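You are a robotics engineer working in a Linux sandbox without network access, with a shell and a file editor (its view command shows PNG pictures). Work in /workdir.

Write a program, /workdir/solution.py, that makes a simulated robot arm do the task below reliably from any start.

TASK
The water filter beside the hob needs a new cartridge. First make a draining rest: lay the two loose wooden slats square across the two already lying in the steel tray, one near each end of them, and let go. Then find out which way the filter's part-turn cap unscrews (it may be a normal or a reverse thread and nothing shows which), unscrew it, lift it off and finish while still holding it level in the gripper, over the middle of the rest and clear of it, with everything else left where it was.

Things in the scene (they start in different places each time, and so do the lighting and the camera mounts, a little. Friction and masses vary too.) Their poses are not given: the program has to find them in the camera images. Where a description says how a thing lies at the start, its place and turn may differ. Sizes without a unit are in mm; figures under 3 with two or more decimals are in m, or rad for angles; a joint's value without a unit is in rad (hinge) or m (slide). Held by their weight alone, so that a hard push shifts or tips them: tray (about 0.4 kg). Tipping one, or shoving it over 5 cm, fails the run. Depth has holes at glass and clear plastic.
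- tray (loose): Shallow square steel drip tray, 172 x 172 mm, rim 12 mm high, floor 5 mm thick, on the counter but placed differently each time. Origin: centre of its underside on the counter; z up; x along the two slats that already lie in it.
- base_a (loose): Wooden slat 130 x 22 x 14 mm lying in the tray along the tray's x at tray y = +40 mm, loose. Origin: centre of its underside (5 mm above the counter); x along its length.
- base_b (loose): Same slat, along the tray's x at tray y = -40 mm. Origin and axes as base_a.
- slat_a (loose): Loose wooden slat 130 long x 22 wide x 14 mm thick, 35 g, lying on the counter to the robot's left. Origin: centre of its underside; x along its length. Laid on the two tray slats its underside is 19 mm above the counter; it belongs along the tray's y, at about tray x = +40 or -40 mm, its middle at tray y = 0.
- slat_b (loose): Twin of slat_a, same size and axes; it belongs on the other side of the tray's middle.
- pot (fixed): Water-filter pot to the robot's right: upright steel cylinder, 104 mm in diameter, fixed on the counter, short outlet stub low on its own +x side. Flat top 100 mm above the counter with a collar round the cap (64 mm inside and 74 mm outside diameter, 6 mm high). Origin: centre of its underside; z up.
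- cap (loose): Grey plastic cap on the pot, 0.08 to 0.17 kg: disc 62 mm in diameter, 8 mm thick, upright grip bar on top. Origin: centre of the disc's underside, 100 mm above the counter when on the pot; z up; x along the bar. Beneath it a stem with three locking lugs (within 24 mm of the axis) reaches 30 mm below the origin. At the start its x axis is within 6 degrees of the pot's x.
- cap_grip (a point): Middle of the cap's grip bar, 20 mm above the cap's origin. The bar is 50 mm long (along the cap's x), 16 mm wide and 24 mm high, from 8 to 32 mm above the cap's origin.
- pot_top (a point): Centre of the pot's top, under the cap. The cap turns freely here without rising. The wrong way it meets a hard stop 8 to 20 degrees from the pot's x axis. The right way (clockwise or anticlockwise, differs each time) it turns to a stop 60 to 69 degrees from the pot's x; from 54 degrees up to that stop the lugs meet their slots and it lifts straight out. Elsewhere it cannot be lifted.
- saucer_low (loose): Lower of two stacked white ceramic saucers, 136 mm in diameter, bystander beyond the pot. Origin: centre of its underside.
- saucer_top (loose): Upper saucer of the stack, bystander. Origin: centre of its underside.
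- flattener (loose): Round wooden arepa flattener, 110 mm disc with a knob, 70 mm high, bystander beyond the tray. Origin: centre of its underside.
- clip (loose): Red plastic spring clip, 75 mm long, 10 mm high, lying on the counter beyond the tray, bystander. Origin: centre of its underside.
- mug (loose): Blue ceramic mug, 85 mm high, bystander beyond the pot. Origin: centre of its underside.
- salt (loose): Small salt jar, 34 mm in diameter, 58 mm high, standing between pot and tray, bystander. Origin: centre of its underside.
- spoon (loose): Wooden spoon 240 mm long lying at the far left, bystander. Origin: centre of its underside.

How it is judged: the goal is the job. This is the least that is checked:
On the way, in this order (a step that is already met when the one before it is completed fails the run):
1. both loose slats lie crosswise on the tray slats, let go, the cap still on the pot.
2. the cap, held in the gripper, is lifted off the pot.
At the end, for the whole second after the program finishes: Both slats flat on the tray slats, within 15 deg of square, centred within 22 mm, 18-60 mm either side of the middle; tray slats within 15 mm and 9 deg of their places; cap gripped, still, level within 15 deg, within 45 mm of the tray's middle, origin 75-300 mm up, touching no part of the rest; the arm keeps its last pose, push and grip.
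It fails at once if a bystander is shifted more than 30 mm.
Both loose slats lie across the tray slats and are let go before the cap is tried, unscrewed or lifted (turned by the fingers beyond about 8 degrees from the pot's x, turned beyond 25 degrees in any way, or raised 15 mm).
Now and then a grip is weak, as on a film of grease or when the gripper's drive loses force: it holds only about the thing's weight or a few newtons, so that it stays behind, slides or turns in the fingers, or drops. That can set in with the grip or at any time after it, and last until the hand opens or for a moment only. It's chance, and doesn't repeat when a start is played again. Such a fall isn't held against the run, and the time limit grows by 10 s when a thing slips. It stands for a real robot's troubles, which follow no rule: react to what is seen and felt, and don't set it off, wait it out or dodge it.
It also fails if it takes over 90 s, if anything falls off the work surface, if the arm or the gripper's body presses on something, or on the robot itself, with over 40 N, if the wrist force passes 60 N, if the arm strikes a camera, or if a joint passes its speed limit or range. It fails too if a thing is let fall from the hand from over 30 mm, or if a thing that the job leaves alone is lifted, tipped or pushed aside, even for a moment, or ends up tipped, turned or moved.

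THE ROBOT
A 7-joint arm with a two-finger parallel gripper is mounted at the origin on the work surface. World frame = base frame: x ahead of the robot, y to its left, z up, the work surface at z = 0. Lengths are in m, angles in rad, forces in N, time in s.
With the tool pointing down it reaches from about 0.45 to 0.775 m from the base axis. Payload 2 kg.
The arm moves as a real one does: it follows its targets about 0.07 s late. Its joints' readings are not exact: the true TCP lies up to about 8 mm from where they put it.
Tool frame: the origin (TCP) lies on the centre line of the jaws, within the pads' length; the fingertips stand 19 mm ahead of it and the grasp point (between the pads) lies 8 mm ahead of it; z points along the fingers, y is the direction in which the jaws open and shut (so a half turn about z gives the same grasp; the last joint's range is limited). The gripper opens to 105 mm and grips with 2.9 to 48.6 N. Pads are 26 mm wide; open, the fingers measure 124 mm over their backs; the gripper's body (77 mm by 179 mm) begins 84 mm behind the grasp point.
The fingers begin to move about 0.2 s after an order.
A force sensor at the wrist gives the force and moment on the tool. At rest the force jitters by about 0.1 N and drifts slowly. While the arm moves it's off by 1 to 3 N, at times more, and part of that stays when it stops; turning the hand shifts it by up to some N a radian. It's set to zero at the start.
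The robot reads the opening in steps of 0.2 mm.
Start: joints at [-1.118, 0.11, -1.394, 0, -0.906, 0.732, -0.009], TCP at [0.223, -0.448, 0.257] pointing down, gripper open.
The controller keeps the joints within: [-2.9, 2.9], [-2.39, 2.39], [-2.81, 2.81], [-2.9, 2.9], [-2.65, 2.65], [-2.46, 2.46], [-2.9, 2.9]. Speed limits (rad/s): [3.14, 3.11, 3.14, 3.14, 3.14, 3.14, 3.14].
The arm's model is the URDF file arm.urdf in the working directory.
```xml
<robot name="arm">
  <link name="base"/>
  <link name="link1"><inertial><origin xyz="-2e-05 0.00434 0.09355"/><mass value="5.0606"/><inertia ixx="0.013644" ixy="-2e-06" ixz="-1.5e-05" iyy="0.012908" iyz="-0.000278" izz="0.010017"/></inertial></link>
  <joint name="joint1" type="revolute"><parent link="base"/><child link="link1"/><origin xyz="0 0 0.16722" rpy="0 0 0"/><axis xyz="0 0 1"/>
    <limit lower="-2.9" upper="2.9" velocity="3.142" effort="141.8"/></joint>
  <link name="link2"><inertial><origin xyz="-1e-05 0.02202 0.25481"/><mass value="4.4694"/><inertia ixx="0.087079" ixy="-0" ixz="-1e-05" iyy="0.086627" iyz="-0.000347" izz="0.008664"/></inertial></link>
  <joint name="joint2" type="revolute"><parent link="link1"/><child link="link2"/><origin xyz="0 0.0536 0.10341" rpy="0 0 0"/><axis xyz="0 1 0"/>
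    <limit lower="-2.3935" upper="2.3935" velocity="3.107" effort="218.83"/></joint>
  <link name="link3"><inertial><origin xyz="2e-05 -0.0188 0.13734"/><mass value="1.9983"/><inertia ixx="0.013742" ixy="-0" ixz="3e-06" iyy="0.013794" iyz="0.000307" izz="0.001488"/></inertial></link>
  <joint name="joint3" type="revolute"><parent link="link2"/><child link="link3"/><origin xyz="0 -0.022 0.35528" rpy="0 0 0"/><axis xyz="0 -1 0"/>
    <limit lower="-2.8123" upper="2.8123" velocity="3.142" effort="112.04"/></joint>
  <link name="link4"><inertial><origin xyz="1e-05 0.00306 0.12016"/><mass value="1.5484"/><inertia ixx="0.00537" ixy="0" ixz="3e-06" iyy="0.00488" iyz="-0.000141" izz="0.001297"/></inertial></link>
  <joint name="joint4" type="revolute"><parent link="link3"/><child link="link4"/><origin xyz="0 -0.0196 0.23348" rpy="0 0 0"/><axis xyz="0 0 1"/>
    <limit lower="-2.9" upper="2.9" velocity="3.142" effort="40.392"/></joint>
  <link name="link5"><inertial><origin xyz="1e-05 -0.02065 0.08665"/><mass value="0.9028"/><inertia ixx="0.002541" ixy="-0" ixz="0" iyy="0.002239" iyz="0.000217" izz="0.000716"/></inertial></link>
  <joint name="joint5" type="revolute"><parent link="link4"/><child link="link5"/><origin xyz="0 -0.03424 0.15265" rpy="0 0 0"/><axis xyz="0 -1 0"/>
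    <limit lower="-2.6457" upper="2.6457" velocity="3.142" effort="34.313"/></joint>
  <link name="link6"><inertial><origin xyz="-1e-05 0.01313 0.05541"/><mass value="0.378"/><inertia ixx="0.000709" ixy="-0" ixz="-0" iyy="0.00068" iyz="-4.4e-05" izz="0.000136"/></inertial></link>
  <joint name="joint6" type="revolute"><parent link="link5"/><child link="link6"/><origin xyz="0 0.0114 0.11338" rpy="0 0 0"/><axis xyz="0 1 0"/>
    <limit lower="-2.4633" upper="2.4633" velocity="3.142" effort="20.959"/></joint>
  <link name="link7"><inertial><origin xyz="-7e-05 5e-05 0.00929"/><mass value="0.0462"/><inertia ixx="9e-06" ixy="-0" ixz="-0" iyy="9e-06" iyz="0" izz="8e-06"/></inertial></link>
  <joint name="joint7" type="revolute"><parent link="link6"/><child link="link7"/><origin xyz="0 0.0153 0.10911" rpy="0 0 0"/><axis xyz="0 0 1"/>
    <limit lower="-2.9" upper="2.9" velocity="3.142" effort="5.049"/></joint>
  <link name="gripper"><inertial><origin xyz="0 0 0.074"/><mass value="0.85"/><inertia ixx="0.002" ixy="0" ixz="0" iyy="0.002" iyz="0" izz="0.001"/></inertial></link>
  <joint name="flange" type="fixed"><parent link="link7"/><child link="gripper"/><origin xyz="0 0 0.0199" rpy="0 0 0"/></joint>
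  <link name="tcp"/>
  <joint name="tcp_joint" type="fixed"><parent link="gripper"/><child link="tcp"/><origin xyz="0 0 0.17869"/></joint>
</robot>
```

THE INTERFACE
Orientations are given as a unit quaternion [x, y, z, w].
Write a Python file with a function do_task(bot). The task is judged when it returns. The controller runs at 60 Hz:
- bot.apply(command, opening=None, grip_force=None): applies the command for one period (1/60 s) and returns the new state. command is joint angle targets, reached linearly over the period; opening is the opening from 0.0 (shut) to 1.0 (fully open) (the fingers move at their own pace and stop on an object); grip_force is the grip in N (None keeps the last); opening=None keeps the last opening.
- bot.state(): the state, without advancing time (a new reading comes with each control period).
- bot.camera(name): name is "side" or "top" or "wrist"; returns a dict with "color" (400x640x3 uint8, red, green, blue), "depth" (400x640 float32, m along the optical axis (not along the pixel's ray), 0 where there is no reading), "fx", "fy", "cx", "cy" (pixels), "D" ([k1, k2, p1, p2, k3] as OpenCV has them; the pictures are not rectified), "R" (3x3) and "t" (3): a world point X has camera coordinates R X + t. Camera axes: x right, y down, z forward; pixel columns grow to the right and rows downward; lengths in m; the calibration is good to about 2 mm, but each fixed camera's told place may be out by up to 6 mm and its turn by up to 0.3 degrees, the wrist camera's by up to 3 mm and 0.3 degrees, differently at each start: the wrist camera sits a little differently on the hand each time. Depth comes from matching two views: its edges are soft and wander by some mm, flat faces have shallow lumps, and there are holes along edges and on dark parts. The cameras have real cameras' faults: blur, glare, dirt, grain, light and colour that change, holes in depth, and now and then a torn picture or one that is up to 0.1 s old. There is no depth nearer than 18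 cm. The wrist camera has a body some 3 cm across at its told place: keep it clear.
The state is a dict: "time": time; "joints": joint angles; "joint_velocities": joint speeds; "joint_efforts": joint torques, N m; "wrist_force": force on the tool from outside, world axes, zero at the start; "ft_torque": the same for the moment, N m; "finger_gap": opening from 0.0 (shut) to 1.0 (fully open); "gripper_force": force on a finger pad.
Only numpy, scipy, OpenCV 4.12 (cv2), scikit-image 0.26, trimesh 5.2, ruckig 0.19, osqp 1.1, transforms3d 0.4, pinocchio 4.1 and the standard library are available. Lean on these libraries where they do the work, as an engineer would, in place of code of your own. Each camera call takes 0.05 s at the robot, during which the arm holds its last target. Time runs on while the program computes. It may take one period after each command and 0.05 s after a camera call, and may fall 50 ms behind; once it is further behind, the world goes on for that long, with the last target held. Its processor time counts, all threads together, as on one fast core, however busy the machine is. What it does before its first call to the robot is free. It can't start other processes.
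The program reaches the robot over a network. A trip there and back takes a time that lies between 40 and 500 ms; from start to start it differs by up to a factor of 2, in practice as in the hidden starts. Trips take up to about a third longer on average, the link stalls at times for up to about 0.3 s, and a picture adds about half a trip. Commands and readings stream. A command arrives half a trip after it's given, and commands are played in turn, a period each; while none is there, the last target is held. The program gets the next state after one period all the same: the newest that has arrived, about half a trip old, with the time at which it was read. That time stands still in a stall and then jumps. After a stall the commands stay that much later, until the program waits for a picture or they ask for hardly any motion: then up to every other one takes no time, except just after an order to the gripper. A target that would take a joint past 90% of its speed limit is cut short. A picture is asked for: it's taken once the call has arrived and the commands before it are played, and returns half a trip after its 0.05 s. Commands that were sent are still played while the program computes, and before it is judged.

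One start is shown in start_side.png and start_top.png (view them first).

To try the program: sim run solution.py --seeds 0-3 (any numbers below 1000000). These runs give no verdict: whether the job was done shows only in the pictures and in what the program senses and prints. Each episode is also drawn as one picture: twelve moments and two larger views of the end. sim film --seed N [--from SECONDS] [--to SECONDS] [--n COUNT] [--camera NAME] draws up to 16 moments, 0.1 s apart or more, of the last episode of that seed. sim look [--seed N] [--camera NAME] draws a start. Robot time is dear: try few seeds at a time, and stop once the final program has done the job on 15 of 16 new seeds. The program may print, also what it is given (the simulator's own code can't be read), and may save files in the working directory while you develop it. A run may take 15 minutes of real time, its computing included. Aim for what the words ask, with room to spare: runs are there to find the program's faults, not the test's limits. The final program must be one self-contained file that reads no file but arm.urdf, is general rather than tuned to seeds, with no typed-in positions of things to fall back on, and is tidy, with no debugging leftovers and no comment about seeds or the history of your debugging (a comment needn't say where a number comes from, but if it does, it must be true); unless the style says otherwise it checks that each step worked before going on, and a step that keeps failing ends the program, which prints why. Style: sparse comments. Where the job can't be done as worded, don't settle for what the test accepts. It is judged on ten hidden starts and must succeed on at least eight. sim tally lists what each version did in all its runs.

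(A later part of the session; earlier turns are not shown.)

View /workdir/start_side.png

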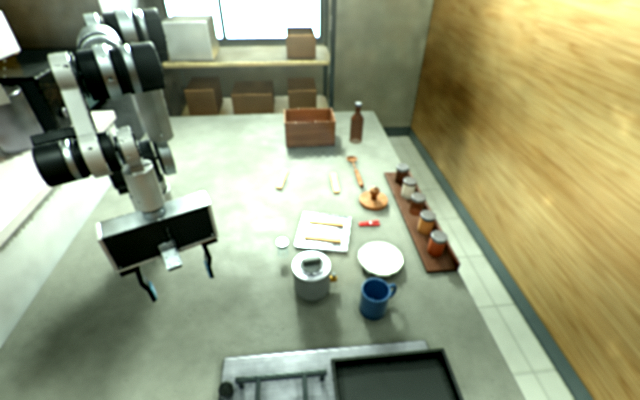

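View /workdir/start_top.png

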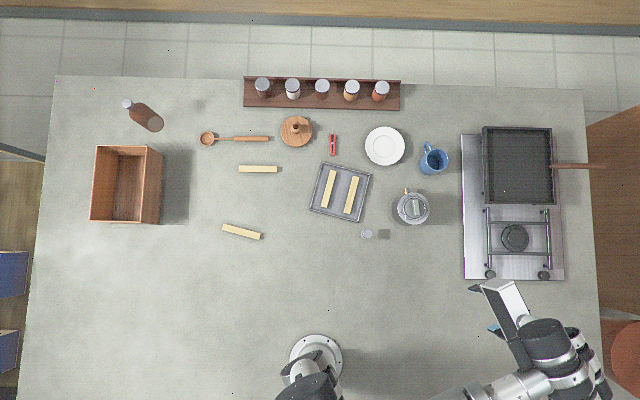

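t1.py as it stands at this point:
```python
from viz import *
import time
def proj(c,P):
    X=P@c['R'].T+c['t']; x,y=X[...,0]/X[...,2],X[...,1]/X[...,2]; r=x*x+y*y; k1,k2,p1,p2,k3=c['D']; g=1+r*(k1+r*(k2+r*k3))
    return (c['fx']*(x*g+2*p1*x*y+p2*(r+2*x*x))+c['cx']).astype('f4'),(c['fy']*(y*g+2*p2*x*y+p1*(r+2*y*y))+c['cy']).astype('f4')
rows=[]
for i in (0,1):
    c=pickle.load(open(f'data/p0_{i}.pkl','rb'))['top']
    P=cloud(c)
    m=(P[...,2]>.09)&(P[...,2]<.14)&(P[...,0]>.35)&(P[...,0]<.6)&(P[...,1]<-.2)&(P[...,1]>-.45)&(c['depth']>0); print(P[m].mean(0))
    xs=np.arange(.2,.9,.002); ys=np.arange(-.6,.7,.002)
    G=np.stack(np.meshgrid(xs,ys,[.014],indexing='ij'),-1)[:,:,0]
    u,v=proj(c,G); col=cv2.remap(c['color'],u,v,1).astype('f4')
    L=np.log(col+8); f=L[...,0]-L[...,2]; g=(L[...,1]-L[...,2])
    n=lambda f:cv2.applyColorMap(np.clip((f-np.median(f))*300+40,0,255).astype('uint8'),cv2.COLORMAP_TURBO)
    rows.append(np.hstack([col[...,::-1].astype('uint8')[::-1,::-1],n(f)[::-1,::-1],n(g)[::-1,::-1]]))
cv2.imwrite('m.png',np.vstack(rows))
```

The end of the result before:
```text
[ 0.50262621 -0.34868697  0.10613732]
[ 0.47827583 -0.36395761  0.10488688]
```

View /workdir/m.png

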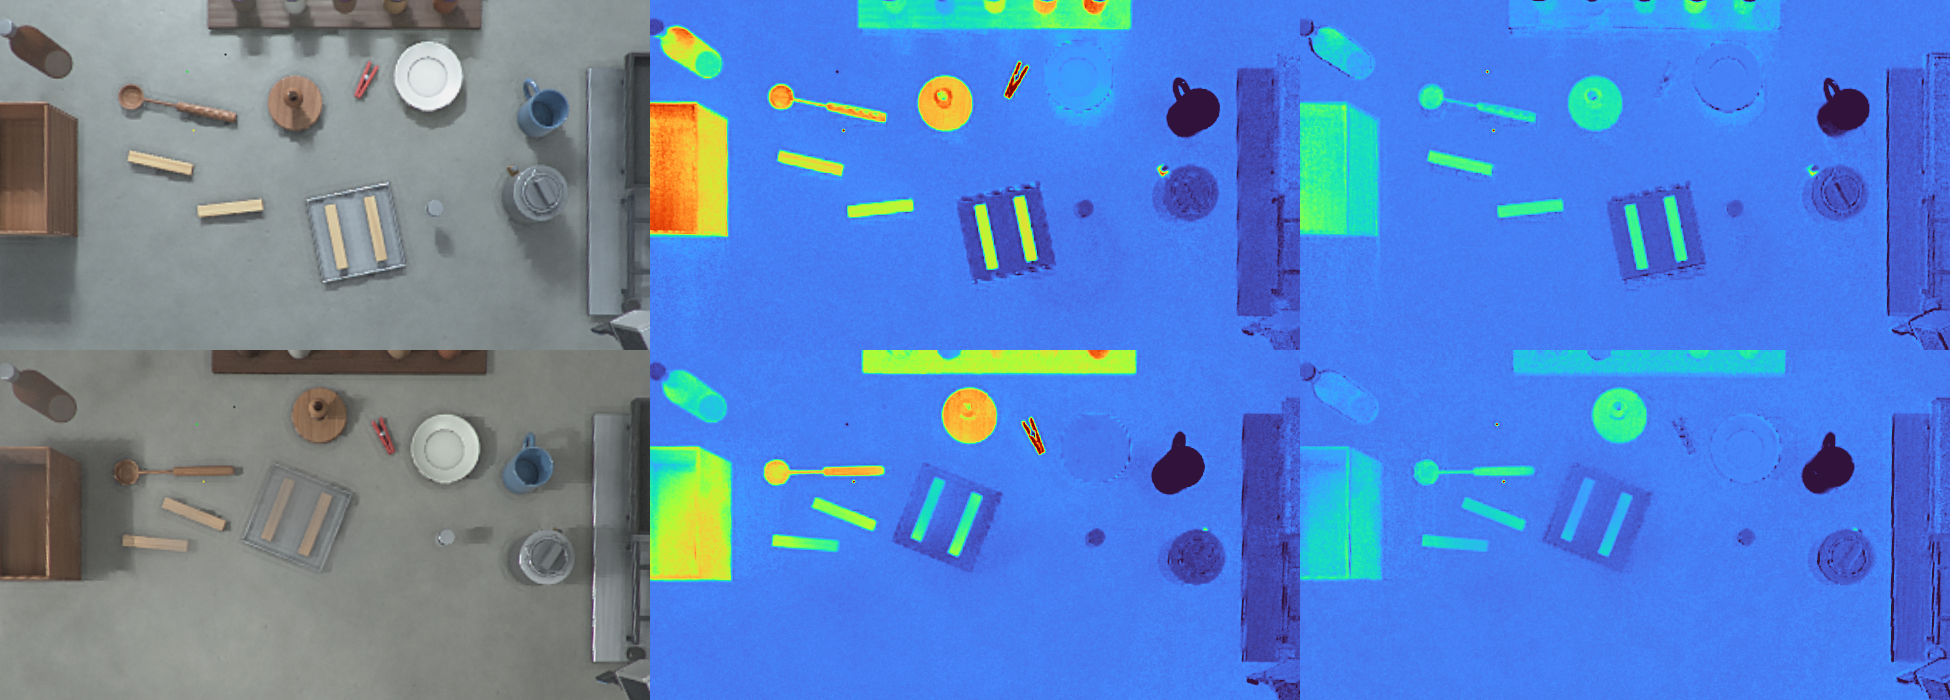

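```bash
cd /workdir; mkdir -p looks; for s in $(seq 10 33); do p=$(sim look --seed $s --camera top | awk '{print $2}'); cp $p looks/top_$s.png; done
python -c "
import cv2,numpy as np
I=[cv2.resize(cv2.imread(f'looks/top_{i}.png')[90:290,130:490],None,fx=1.33,fy=1.33) for i in range(10,34)]
cv2.imwrite('m.png',np.vstack([np.hstack(I[k:k+4]) for k in range(0,24,4)]))"
```

View /workdir/m.png

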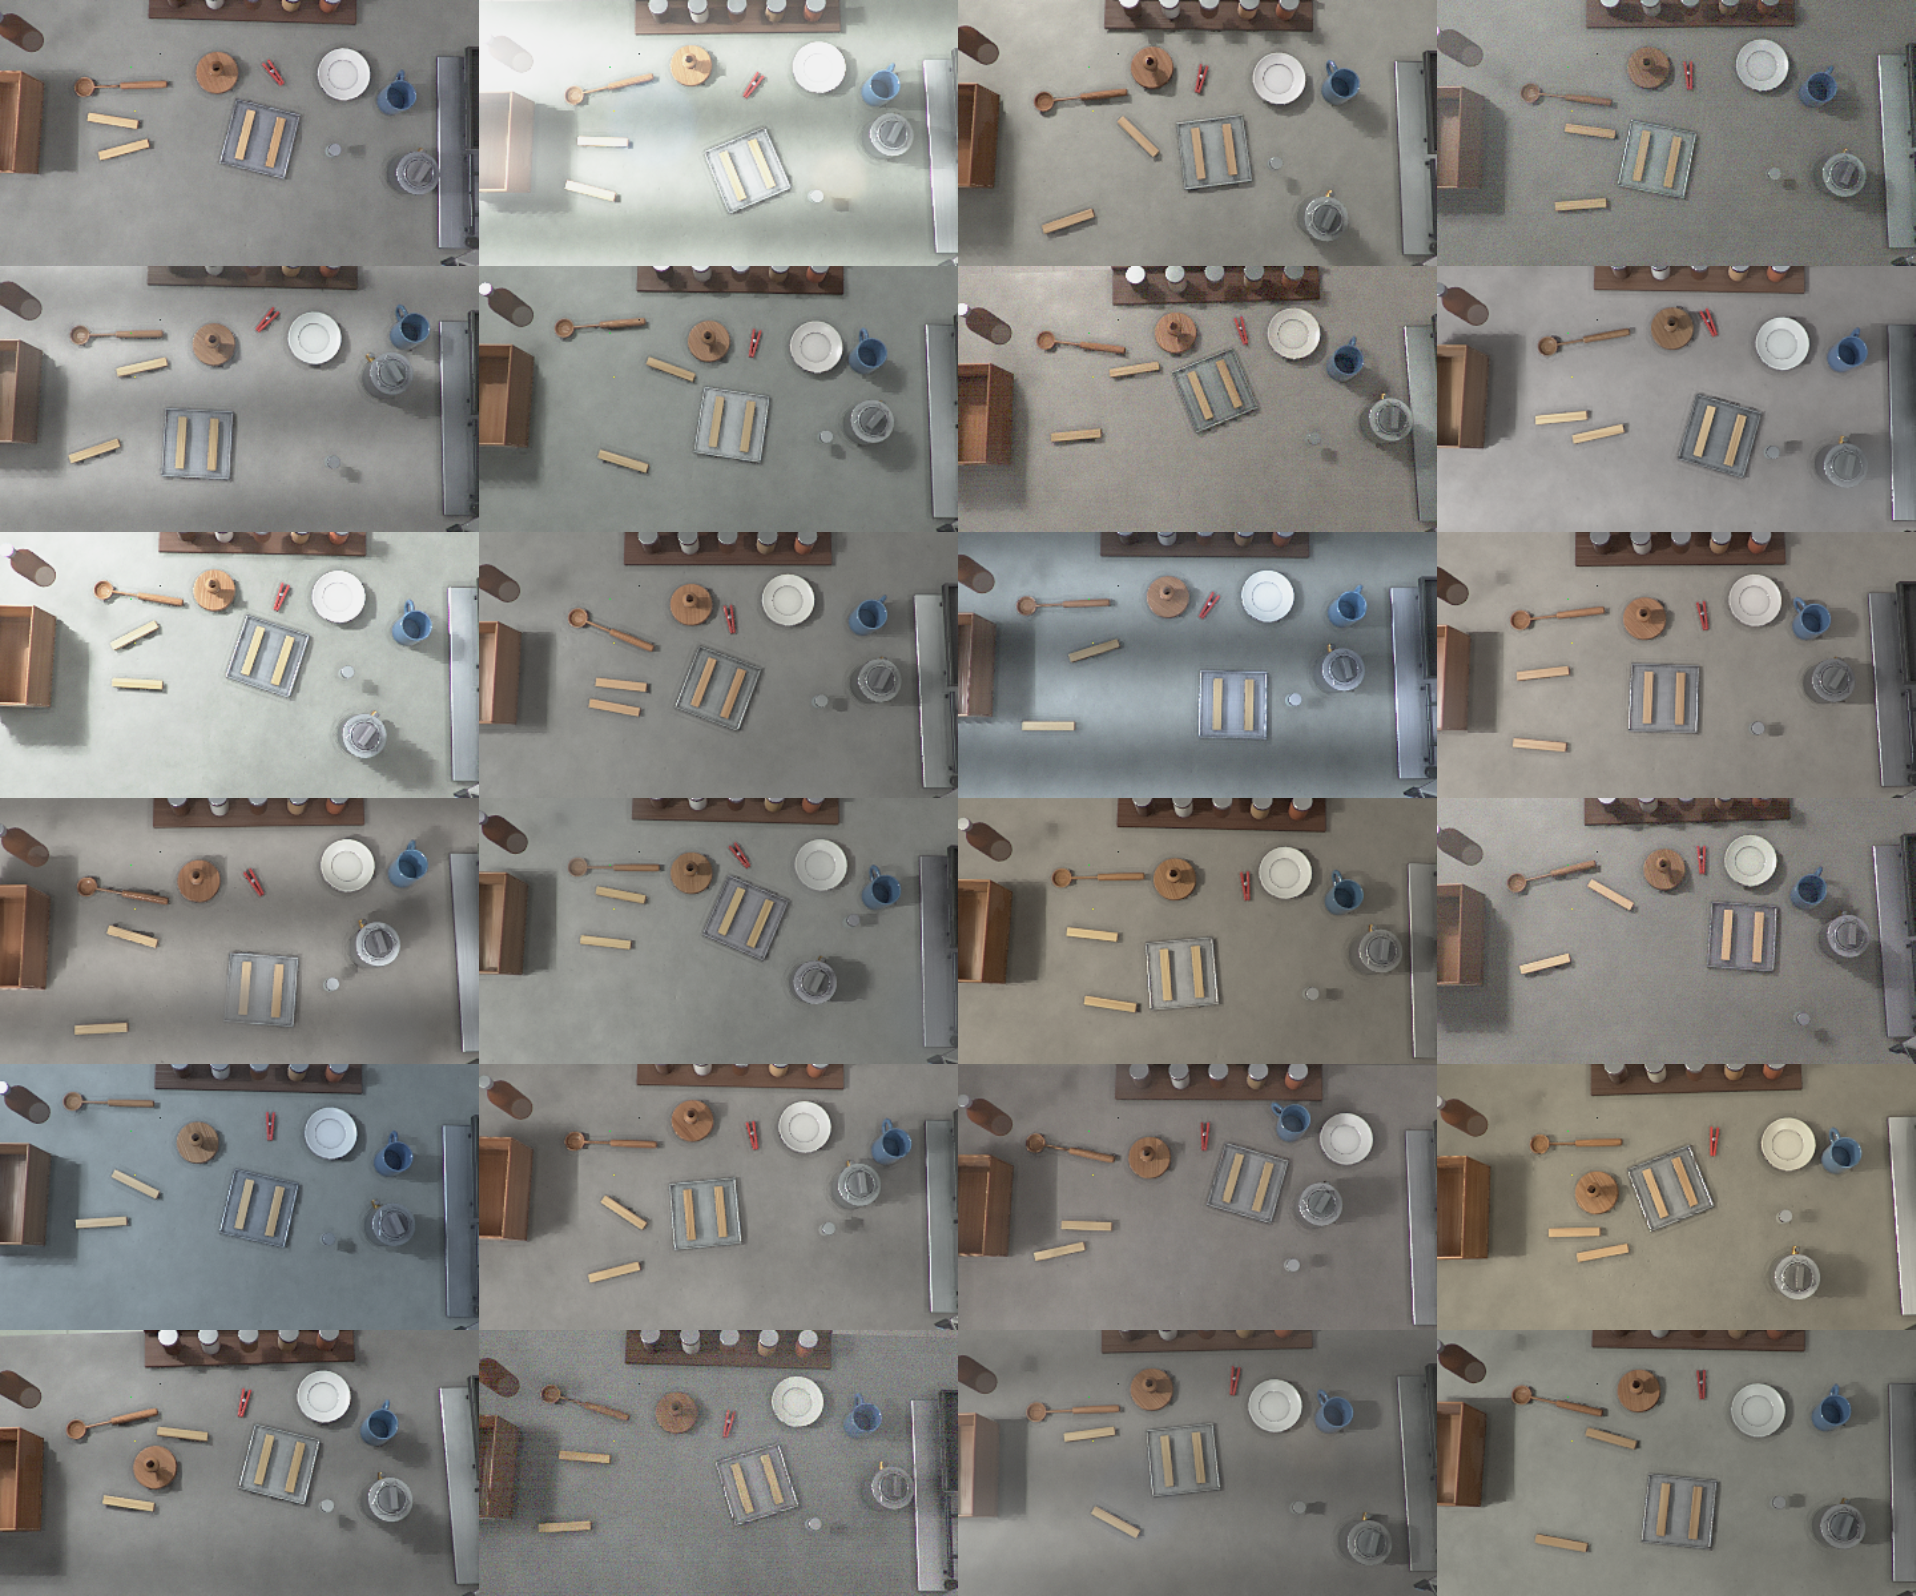

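```bash
cd /workdir; cat > vis.py <<'E'


SLAT_LENGTH, SLAT_WIDTH, SLAT_THICKNESS = 0.130, 0.022, 0.014
POT_RADIUS, POT_TOP = 0.052, 0.100


class View:
    """A picture, with the camera's pose corrected so that the counter is level at z = 0."""

    rays = {}

    def __init__(self, shot):
        self.shot = shot
        key = (shot["fx"], shot["cx"])
        if key not in View.rays:
            K = np.array([[shot["fx"], 0, shot["cx"]], [0, shot["fy"], shot["cy"]], [0, 0, 1]])
            pixels = np.dstack(np.meshgrid(np.arange(640.0), np.arange(400.0))).reshape(-1, 1, 2)
            flat = cv2.undistortPoints(pixels, K, np.array(shot["D"], float)).reshape(400, 640, 2)
            View.rays[key] = np.dstack([flat, np.ones((400, 640))]).astype(np.float32)
        local = View.rays[key] * shot["depth"][..., None]
        self.seen = shot["depth"] > 0
        self.R, self.eye = shot["R"], -shot["R"].T @ shot["t"]
        sample = local[::5, ::5][self.seen[::5, ::5]] @ self.R
        height = sample[:, 2] + self.eye[2]
        A = np.c_[sample[:, :2], np.ones(len(sample))]
        counts, edges = np.histogram(height, 20, (-0.025, 0.025))
        plane = np.array([0, 0, edges[counts.argmax()] + 0.00125])
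        for band in np.array([0.02, 0.012, 0.008, 0.006, 0.006]) * self.eye[2]:
            near = np.abs(height - A @ plane) < band
            plane = np.linalg.lstsq(A[near], height[near], rcond=None)[0]
        self.plane=plane
        self.floor = plane[2]
        self.R = self.R @ Rotation.from_rotvec([plane[1], -plane[0], 0]).as_matrix()
        self.eye = self.eye - [0, 0, self.floor]
        self.points = local @ self.R.astype(np.float32) + self.eye.astype(np.float32)
        self.height = np.where(self.seen, self.points[..., 2], np.nan).astype(np.float32)
        log = np.log(shot["color"].astype(np.float32) + 8)
        self.warmth = log[..., 0] - log[..., 2]

    def flatten(self, image, grid, z):
        """Resample an image on a level grid of places at height z."""
        s = self.shot
        X = (np.dstack([grid, np.full(grid.shape[:2], z)]) - self.eye) @ self.R.T
        x, y = X[..., 0] / X[..., 2], X[..., 1] / X[..., 2]
        r = x * x + y * y
        k1, k2, p1, p2, k3 = s["D"]
        gain = 1 + r * (k1 + r * (k2 + r * k3))
        u = s["fx"] * (x * gain + 2 * p1 * x * y + p2 * (r + 2 * x * x)) + s["cx"]
        v = s["fy"] * (y * gain + 2 * p2 * x * y + p1 * (r + 2 * y * y)) + s["cy"]
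        return cv2.remap(image, u.astype(np.float32), v.astype(np.float32), cv2.INTER_LINEAR, borderValue=np.nan)


def make_grid(centre, half, step):
    nx, ny = np.round(np.broadcast_to(half, 2) / step).astype(int)
    return np.dstack(np.meshgrid(np.arange(-nx, nx + 1), np.arange(-ny, ny + 1), indexing="ij")) * step + centre


def box(grid, yaw, length, width, soft):
    along, across = np.abs(grid @ heading(yaw)), np.abs(grid @ heading(yaw + np.pi / 2))
    inside = np.minimum(length / 2 - along, width / 2 - across)
    return np.clip(inside / soft + 0.5, 0, 1).astype(np.float32)


def slat_hints(view):
    """Slat-like bars in the overhead view, best first, as (score, place, yaw)."""
    step = 0.003
    grid = make_grid((0.53, 0), (0.33, 0.72), step)
    warmth = np.nan_to_num(view.flatten(view.warmth, grid, SLAT_THICKNESS))
    height = np.clip(np.nan_to_num(view.flatten(view.height, grid, SLAT_THICKNESS)), -0.01, 0.05)
    patch = make_grid((0, 0), 0.084, step)
    yaws = np.radians(np.arange(0, 180, 5))
    scores = []
    for yaw in yaws:
        window = box(patch, yaw, SLAT_LENGTH + 0.03, SLAT_WIDTH + 0.024, step)
        window /= window.sum()
        shape = box(patch, yaw, SLAT_LENGTH, SLAT_WIDTH, 2 * step)
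        shape -= (shape * window).sum()
        kernel = shape * window / np.sqrt((shape**2 * window).sum())
        score = 0
        for image, noise in ((warmth, 0.02), (height, 0.002)):
            spread = cv2.filter2D(image**2, -1, window) - cv2.filter2D(image, -1, window) ** 2
            score = score + cv2.filter2D(image, -1, kernel) / np.sqrt(np.maximum(spread, 0) + noise**2) / 2
        scores.append(score)
    best, turn = np.max(scores, 0), np.argmax(scores, 0)
    hints = []
    for _ in range(8):
        i = np.unravel_index(best.argmax(), best.shape)
        hints.append((float(best[i]), grid[i], yaws[turn[i]]))
        best[box(grid - grid[i], yaws[turn[i]], 0.2, 0.05, step) > 0] = 0
    return hints


def pot_hint(view):
    step = 0.004
    grid = make_grid((0.53, 0), (0.33, 0.72), step)
    height = view.flatten(view.height, grid, POT_TOP)
    level = np.where(np.isnan(height), 0.5, np.abs(height - POT_TOP - 0.012) < 0.025).astype(np.float32)
    raised = (height > POT_TOP - 0.02).astype(np.float32)
    radius = np.linalg.norm(make_grid((0, 0), 0.08, step), axis=2)
    disc, ring = radius < POT_RADIUS - 0.003, (radius > POT_RADIUS + 0.003) & (radius < 0.08)
    score = cv2.filter2D(level, -1, disc / disc.sum()) - cv2.filter2D(raised, -1, ring / ring.sum())
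    return score.max(), grid[np.unravel_index(score.argmax(), score.shape)]
E
cat > t2.py <<'E'
exec(open('core.py').read()+open('vis.py').read())
import pickle,time
for i in (0,1):
    o=pickle.load(open(f'data/p0_{i}.pkl','rb'))
    for k in('top','top2'):
        t=time.time();v=View(o[k]);t1=time.time(); h=slat_hints(v); print(v.plane,t1-t,time.time()-t1, pot_hint(v))
        for s,p,y in h: print('  ',round(s,2),p.round(3),round(np.degrees(y)))
    v=View(o['wrist']); print(v.plane, View(dict(o['wrist'],R=v.R,t=-v.R@v.eye)).plane)
    a,b=View(o['top']),View(o['top2']); m=np.abs(a.height)<.012; print(np.nanstd(a.height[m]),np.nanstd((a.height-b.height)[m]))
E
python t2.py
```

```text
[-0.00084792  0.00518588  0.00249097] 0.03484201431274414 0.7366704940795898 (np.float32(0.9033264), array([ 0.506, -0.356]))
   0.85 [0.572 0.369] 80
   0.85 [ 0.443 -0.057] 10
   0.83 [0.674 0.279] 80
   0.83 [0.425 0.021] 10
   0.82 [0.482 0.234] 95
   0.57 [0.677 0.711] 90
   0.54 [ 0.86  -0.159] 90
   0.49 [ 0.758 -0.048] 155
[-0.00097013  0.00532628  0.00258636] 0.007096052169799805 0.7229137420654297 (np.float32(0.9220374), array([ 0.506, -0.356]))
   0.84 [ 0.443 -0.057] 10
   0.84 [0.482 0.231] 95
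   0.82 [0.572 0.366] 80
   0.81 [0.674 0.276] 80
   0.77 [0.428 0.021] 10
   0.55 [0.677 0.678] 90
   0.54 [ 0.743 -0.042] 155
   0.53 [0.86 0.21] 90
[ 0.00480629 -0.01118001  0.00378016] [-7.25064761e-06  1.11041915e-05  3.00210323e-05]
0.0039759777 0.0045995307
[ 0.0005398   0.00167685 -0.00230145] 0.007486104965209961 0.716541051864624 (np.float32(0.9199584), array([ 0.478, -0.368]))
   0.86 [0.572 0.309] 70
   0.84 [0.512 0.387] 85
   0.81 [0.551 0.066] 160
   0.8 [0.581 0.141] 160
   0.79 [0.659 0.291] 90
   0.78 [ 0.86 -0.21] 90
   0.73 [0.86  0.207] 90
   0.71 [ 0.86  -0.102] 90
[ 0.00058975  0.00174359 -0.00232426] 0.005577802658081055 0.7399449348449707 (np.float32(0.9095634), array([ 0.478, -0.368]))
   0.83 [0.512 0.387] 85
   0.83 [0.569 0.306] 70
   0.82 [0.548 0.066] 155
   0.81 [0.656 0.294] 90
   0.79 [0.581 0.141] 160
   0.75 [ 0.86  -0.132] 90
   0.73 [0.86  0.207] 90
   0.71 [0.86  0.021] 90
[ 0.00743734 -0.00984821  0.00499323] [-6.10827235e-06 -1.32297154e-05  2.92479997e-05]
0.003916323 0.0043302225
```

```bash
cd /workdir; cat > p1_task.py <<'E'

TAG='p1'
def facing(xy,yaw):
    mid=np.arctan2(xy[1],xy[0])+np.pi
    return mid+wrap(yaw-mid,np.pi)
def do_task(bot):
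    arm=Arm(bot); top=View(bot.camera('top')); bot.camera('side')
    H=slat_hints(top); s,pot=pot_hint(top); print(s,pot)
    for s,p,y in H: print('  ',round(s,2),p.round(3),round(np.degrees(y)))
    def look(xy,z,yaw,off):
        arm.move(pose(xy+off*heading(yaw),z,yaw)); arm.wait(.3); t=arm.state['time']; v=View(bot.camera('wrist')); print('look',round(t,2),round(bot.state()['time']-t,2),v.plane.round(4)); return v
    arm.step(opening=.45)
    look(pot,.20,np.pi,.07)
    look(pot,.20,np.pi+1.5,.07)
    H=[h for h in H if h[1][0]<.75][:5]
    tray=[h for h in H if abs(wrap(h[2],np.pi))<.6][:2]
    c=np.mean([h[1] for h in tray],0)
    arm.move(pose(c+[0,-.1],.2,4.6))
    look(c,.19,4.6,.095)
    rest=sorted([h for h in H if abs(wrap(h[2],np.pi))>=.6],key=lambda h:-h[1][0])
    for h in (rest[0],rest[-1]):
        v=look(h[1],.17,facing(h[1],h[2]),.095)
    h=rest[-1]; yaw=arm.pose[3]
    arm.move(pose(h[1],.08,yaw)); arm.move(pose(h[1],v.floor+.019+.008,yaw),.1); arm.wait(.4); bot.camera('wrist'); bot.camera('side')
    f0=arm.state['wrist_force'][2]; p=arm.pose.copy()
    while arm.state['wrist_force'][2]-f0<10 and p[2]>v.floor+.008:
        p[2]-=.006*DT; arm.step(p)
    arm.wait(.4)
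    print('touch',p[2]-v.floor-.019,arm.fk(np.array(arm.state['joints'])).translation[2]-v.floor-.019,arm.state['wrist_force'][2]-f0)
    p[2]+=.02; arm.move(p)
E
cat core.py vis.py p1_task.py rec.py > p1.py; sim run p1.py --seeds 11-13
```

```text
seed 11: ran (16.42 s, 0.89 s of it while the program computed)
  peaks (forces smoothed over 0.04 s; joint_speed as a share of its limit): {'wrist_N': 20.17, 'joint_speed': 0.74}
  printed:
    0.9074844 [ 0.558 -0.364]
       0.81 [0.713 0.288] 105
       0.8 [0.428 0.378] 75
       0.78 [0.464 0.015] 20
       0.66 [ 0.86  -0.129] 90
       0.65 [ 0.494 -0.06 ] 20
       0.6 [0.86  0.087] 90
       0.53 [0.86  0.189] 90
       0.52 [ 0.86  -0.024] 90
    look 2.66 0.15 [ 0.0091 -0.0144  0.0029]
    look 4.55 0.23 [ 0.0156 -0.0119  0.0013]
    look 6.66 0.16 [ 0.0184 -0.0071  0.0019]
    look 8.35 0.17 [0.0195 0.0021 0.0017]
    look 10.1 0.17 [0.0168 0.0043 0.0028]
    touch -0.002499999999999919 -0.00017248780766897578 19.018157374344664
    saved p1_7992
seed 12: ran (16.61 s, 0.92 s of it while the program computed)
  peaks (forces smoothed over 0.04 s; joint_speed as a share of its limit): {'wrist_N': 23.23, 'joint_speed': 0.52}
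  printed:
    0.95426196 [ 0.362 -0.276]
       0.86 [0.563 0.177] 45
       0.84 [0.35  0.342] 110
       0.82 [ 0.53  -0.057] 10
       0.82 [0.668 0.27 ] 95
       0.82 [0.518 0.024] 10
       0.72 [ 0.86 -0.21] 90
       0.67 [0.86  0.207] 90
       0.66 [ 0.86  -0.084] 90
    look 2.7 0.35 [ 0.0079 -0.009   0.0057]
    look 4.78 0.17 [ 0.0077 -0.0124  0.0042]
    look 6.65 0.18 [ 0.0119 -0.0056  0.0047]
    look 8.29 0.18 [0.0127 0.0007 0.0047]
    look 9.96 0.18 [0.0116 0.0049 0.005 ]
    touch -0.004299999999999943 -0.002323107258130244 22.319928730456258
    saved p1_8982
seed 13: ran (16.72 s, 0.93 s of it while the program computed)
  peaks (forces smoothed over 0.04 s; joint_speed as a share of its limit): {'wrist_N': 30.81, 'joint_speed': 0.52}
  printed:
    0.95589775 [ 0.454 -0.356]
       0.85 [0.509 0.129] 170
       0.84 [0.575 0.264] 80
       0.82 [0.494 0.051] 170
       0.8 [0.656 0.267] 80
       0.79 [0.389 0.282] 95
       0.71 [0.86  0.087] 90
       0.7 [ 0.86  -0.093] 90
       0.7 [ 0.86  -0.198] 90
    look 2.71 0.17 [ 0.0116 -0.0139  0.0063]
    look 4.6 0.16 [ 0.0129 -0.0093  0.0047]
    look 6.78 0.33 [0.0179 0.0003 0.0056]
    look 8.36 0.16 [0.0177 0.0039 0.0056]
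    look 9.88 0.16 [0.0167 0.0072 0.0057]
    touch -0.005699999999999955 -0.0031086142564989046 29.46622596460682
    saved p1_6381
seed 11 drawn, picture: /workdir/pics/film_5_11.png
seed 12 drawn, picture: /workdir/pics/film_5_12.png
seed 13 drawn, picture: /workdir/pics/film_5_13.png
3 run
```

```bash
cd /workdir; cat > t3.py <<'E'
exec(open('core.py').read()+open('vis.py').read())
import pickle,sys
def cm(z,lo,hi):
    im=cv2.applyColorMap(np.clip((np.nan_to_num(z)-lo)/(hi-lo)*255,0,255).astype('uint8'),cv2.COLORMAP_TURBO); im[np.isnan(z)]=0; return im
cols=[]
for t in sys.argv[1:]:
    o=pickle.load(open(f'data/{t}.pkl','rb')); rows=[]
    W=[c for n,k,c in o['pics'] if n=='wrist']
    for i,c in enumerate(W[:5]):
        v=View(c); h=cm(v.height,.08,.14) if i<2 else cm(v.height,-.005,.025)
        rows.append(np.hstack([c['color'][:215,160:480,::-1],h[:215,160:480]]))
    rows.append(W[5]['color'][...,::-1])
    cols.append(np.vstack(rows))
cv2.imwrite('m.png',np.hstack(cols))
E
python t3.py p1_7992 p1_8982 p1_6381
```

View /workdir/m.png

View /workdir/pics/film_5_12.png

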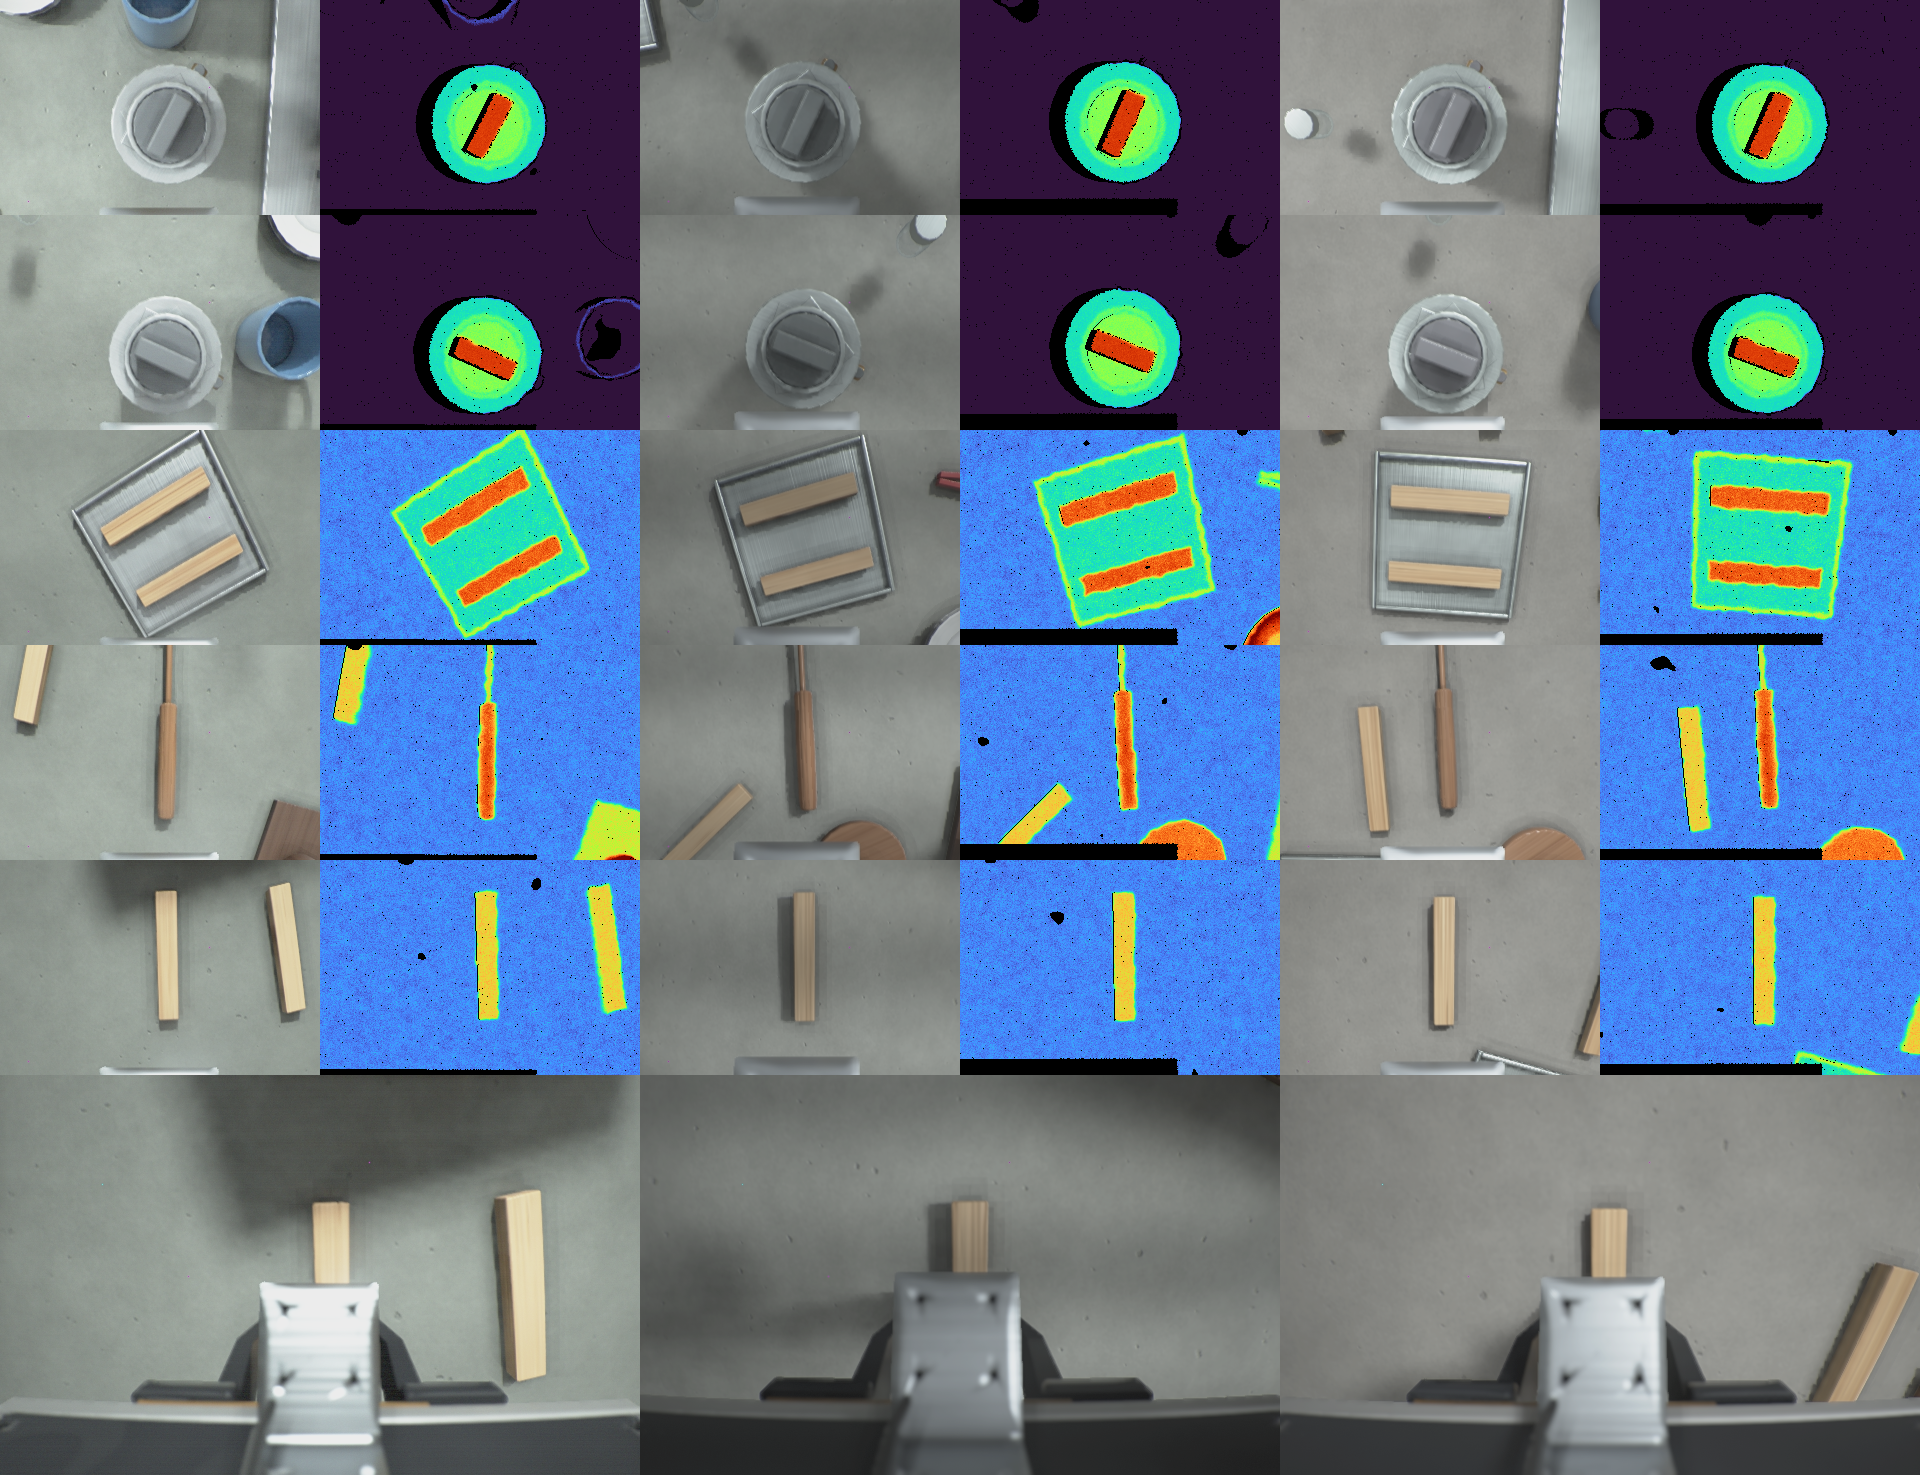

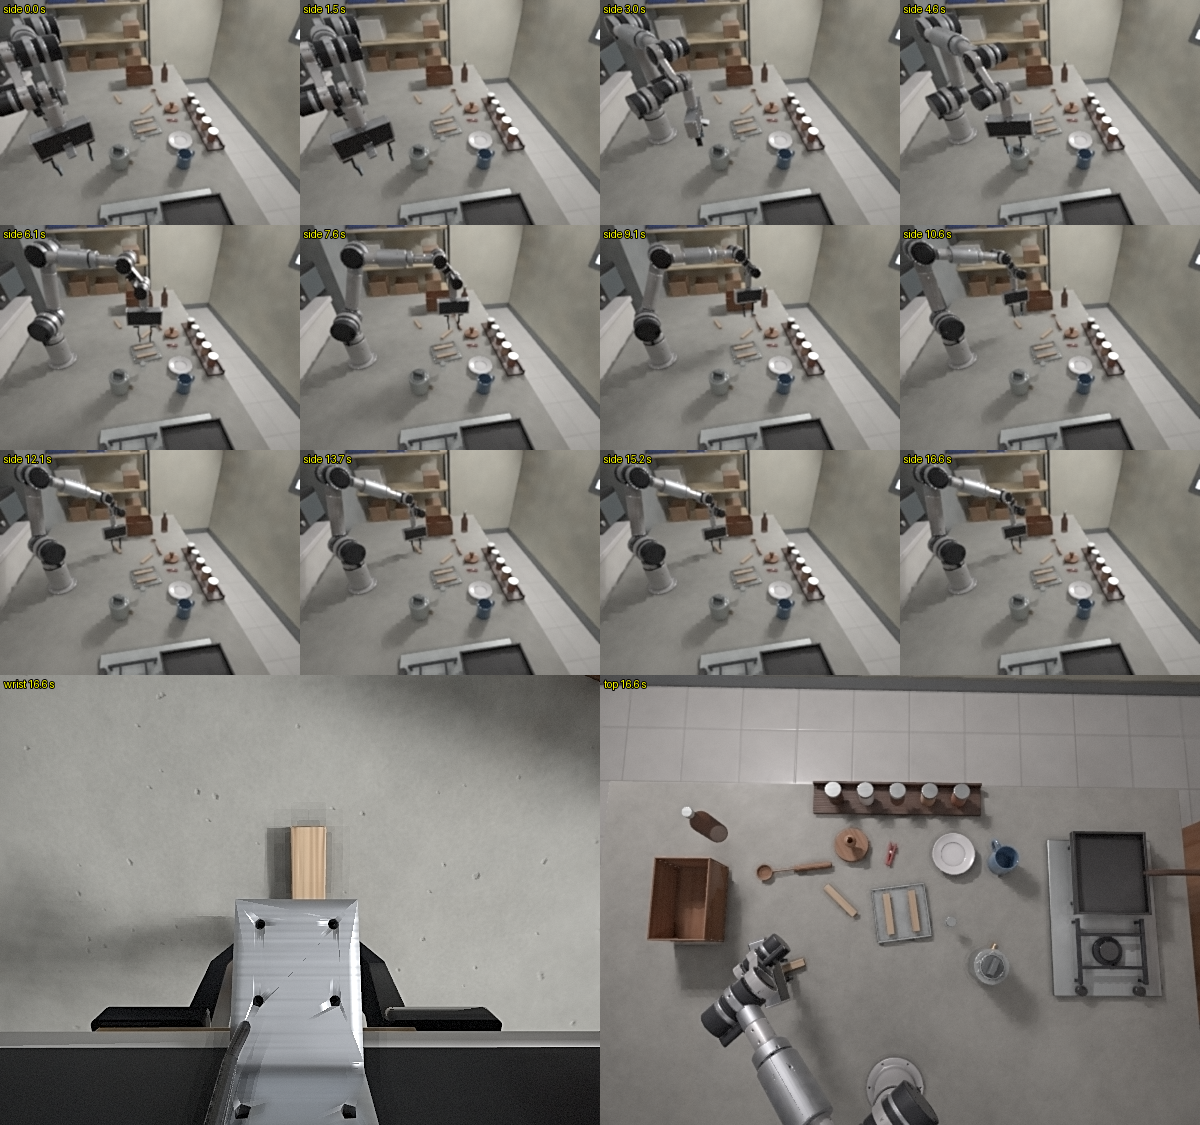

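```bash
cd /workdir; python -c "import matplotlib" ; cat > plot.py <<'E'
import numpy as np, cv2
def plot(panels,fn='m.png',W=1800,H=210):
    ims=[]
    for name,t,ys in panels:
        im=np.full((H,W,3),255,'uint8'); ys=np.atleast_2d(np.array(ys,float)); lo,hi=np.nanmin(ys),np.nanmax(ys); hi+=1e-9
        X=lambda t:(60+(np.array(t)-t0)/(t1-t0)*(W-70)); t0,t1=min(t),max(t)
        for s in np.arange(np.ceil(t0),t1,1): cv2.line(im,(int(X(s)),0),(int(X(s)),H),(230,230,230)); cv2.putText(im,'%d'%s,(int(X(s)),H-2),0,.35,(0,0,0))
        for v in np.linspace(lo,hi,5): y=int(H-15-(v-lo)/(hi-lo)*(H-30)); cv2.line(im,(60,y),(W,y),(230,230,230)); cv2.putText(im,'%.3g'%v,(0,y),0,.4,(0,0,0))
        for y,c in zip(ys,[(0,0,255),(0,160,0),(255,0,0),(0,0,0)]):
            cv2.polylines(im,[np.c_[X(t),H-15-(y-lo)/(hi-lo)*(H-30)].astype('int32')],False,c)
        cv2.putText(im,name,(70,14),0,.5,(0,0,0)); ims.append(im)
    cv2.imwrite(fn,np.vstack(ims))
E
cat > pl.py <<'E'
import sys,pickle,pinocchio as pin
from plot import *
o=pickle.load(open(f'data/{sys.argv[1]}.pkl','rb')); L=o['log']
a,b=(float(x) for x in sys.argv[2:4]) if len(sys.argv)>2 else (0,999)
L=[l for l in L if a<=l[3]['time']<=b]
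m=pin.buildModelFromUrdf('arm.urdf'); d=m.createData(); f=m.getFrameId('tcp')
def fk(q):
    pin.framesForwardKinematics(m,d,np.array(q)); T=d.oMf[f]; return np.r_[T.translation*1000,np.degrees(np.arctan2(T.rotation[1,0],T.rotation[0,0]))%360]
t=[l[3]['time'] for l in L]; g=lambda k:np.array([l[3][k] for l in L]).T
C=np.array([fk(l[0]) for l in L]).T; M=np.array([fk(l[3]['joints']) for l in L]).T
plot([('z',t,[C[2],M[2]]),('xy-cmd rel',t,C[:2]-C[:2,len(t)//2][:,None]),('yaw',t,[C[3],M[3]]),('F',t,g('wrist_force')),('T',t,g('ft_torque')),('gap',t,g('finger_gap')*105),('gf',t,g('gripper_force'))])
E
python pl.py p1_6381
cat > t4.py <<'E'
exec(open('core.py').read()+open('vis.py').read())
import pickle,sys
for t in sys.argv[1:]:
    o=pickle.load(open(f'data/{t}.pkl','rb'))
    for c in [c for n,k,c in o['pics'] if n=='wrist'][:2]:
        v=View(c); P=v.points[(v.height>.125)&(v.height<.14)]; P=P[np.linalg.norm(P[:,:2]-np.median(P[:,:2],0),axis=1)<.04]; c0=P[:,:2].mean(0)
        g=make_grid(c0,.065,.0005); out=[]
        for z,lo in((.1,.09),(.106,.103),(.132,.122)):
            h=v.flatten(cv2.medianBlur(np.nan_to_num(v.height),3),g,z); m=(h>lo).astype('uint8')
            cs=max(cv2.findContours(m,cv2.RETR_EXTERNAL,cv2.CHAIN_APPROX_NONE)[0],key=len)[:,0]
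            Q=g[cs[:,1],cs[:,0]]
            if z<.13:
                A=np.c_[2*Q,np.ones(len(Q))]; s=np.linalg.lstsq(A,(Q**2).sum(1),rcond=None)[0]; out.append(np.r_[s[:2],np.sqrt(s[2]+s[:2]@s[:2])]*1000)
            else:
                r=cv2.minAreaRect((Q*1000).astype('f4')); out.append(np.r_[r[0],r[1],r[2]])
        print(t,*[x.round(1) for x in out],np.median(P[:,2]).round(4))
E
python t4.py p1_7992 p1_8982 p1_6381
```

View /workdir/m.png

```text
p1_7992 [ 561.3 -368.3   49.9] [ 560.7 -368.7   35.8] [ 561.  -369.    15.7   48.1   62.6] 0.1312
p1_7992 [ 560.2 -369.7   49.9] [ 560.8 -369.8   36.1] [ 561.  -369.7   15.3   48.9   62.3] 0.1313
p1_8982 [ 367.8 -277.5   50.1] [ 367.6 -277.6   36.2] [ 367.6 -278.2   15.9   49.    65.4] 0.1316
p1_8982 [ 364.4 -276.    50. ] [ 365.  -276.5   36.4] [ 364.8 -276.1   15.7   48.4   65.2] 0.1315
p1_6381 [ 457.5 -361.6   49.7] [ 457.6 -362.1   35.9] [ 457.5 -362.4   15.6   48.8   65. ] 0.1311
p1_6381 [ 456.3 -360.4   49.9] [ 456.5 -360.5   36. ] [ 456.7 -360.2   15.8   48.4   65.7] 0.131
Traceback (most recent call last):
  File "<string>", line 1, in <module>
    import matplotlib
ModuleNotFoundError: No module named 'matplotlib'
```

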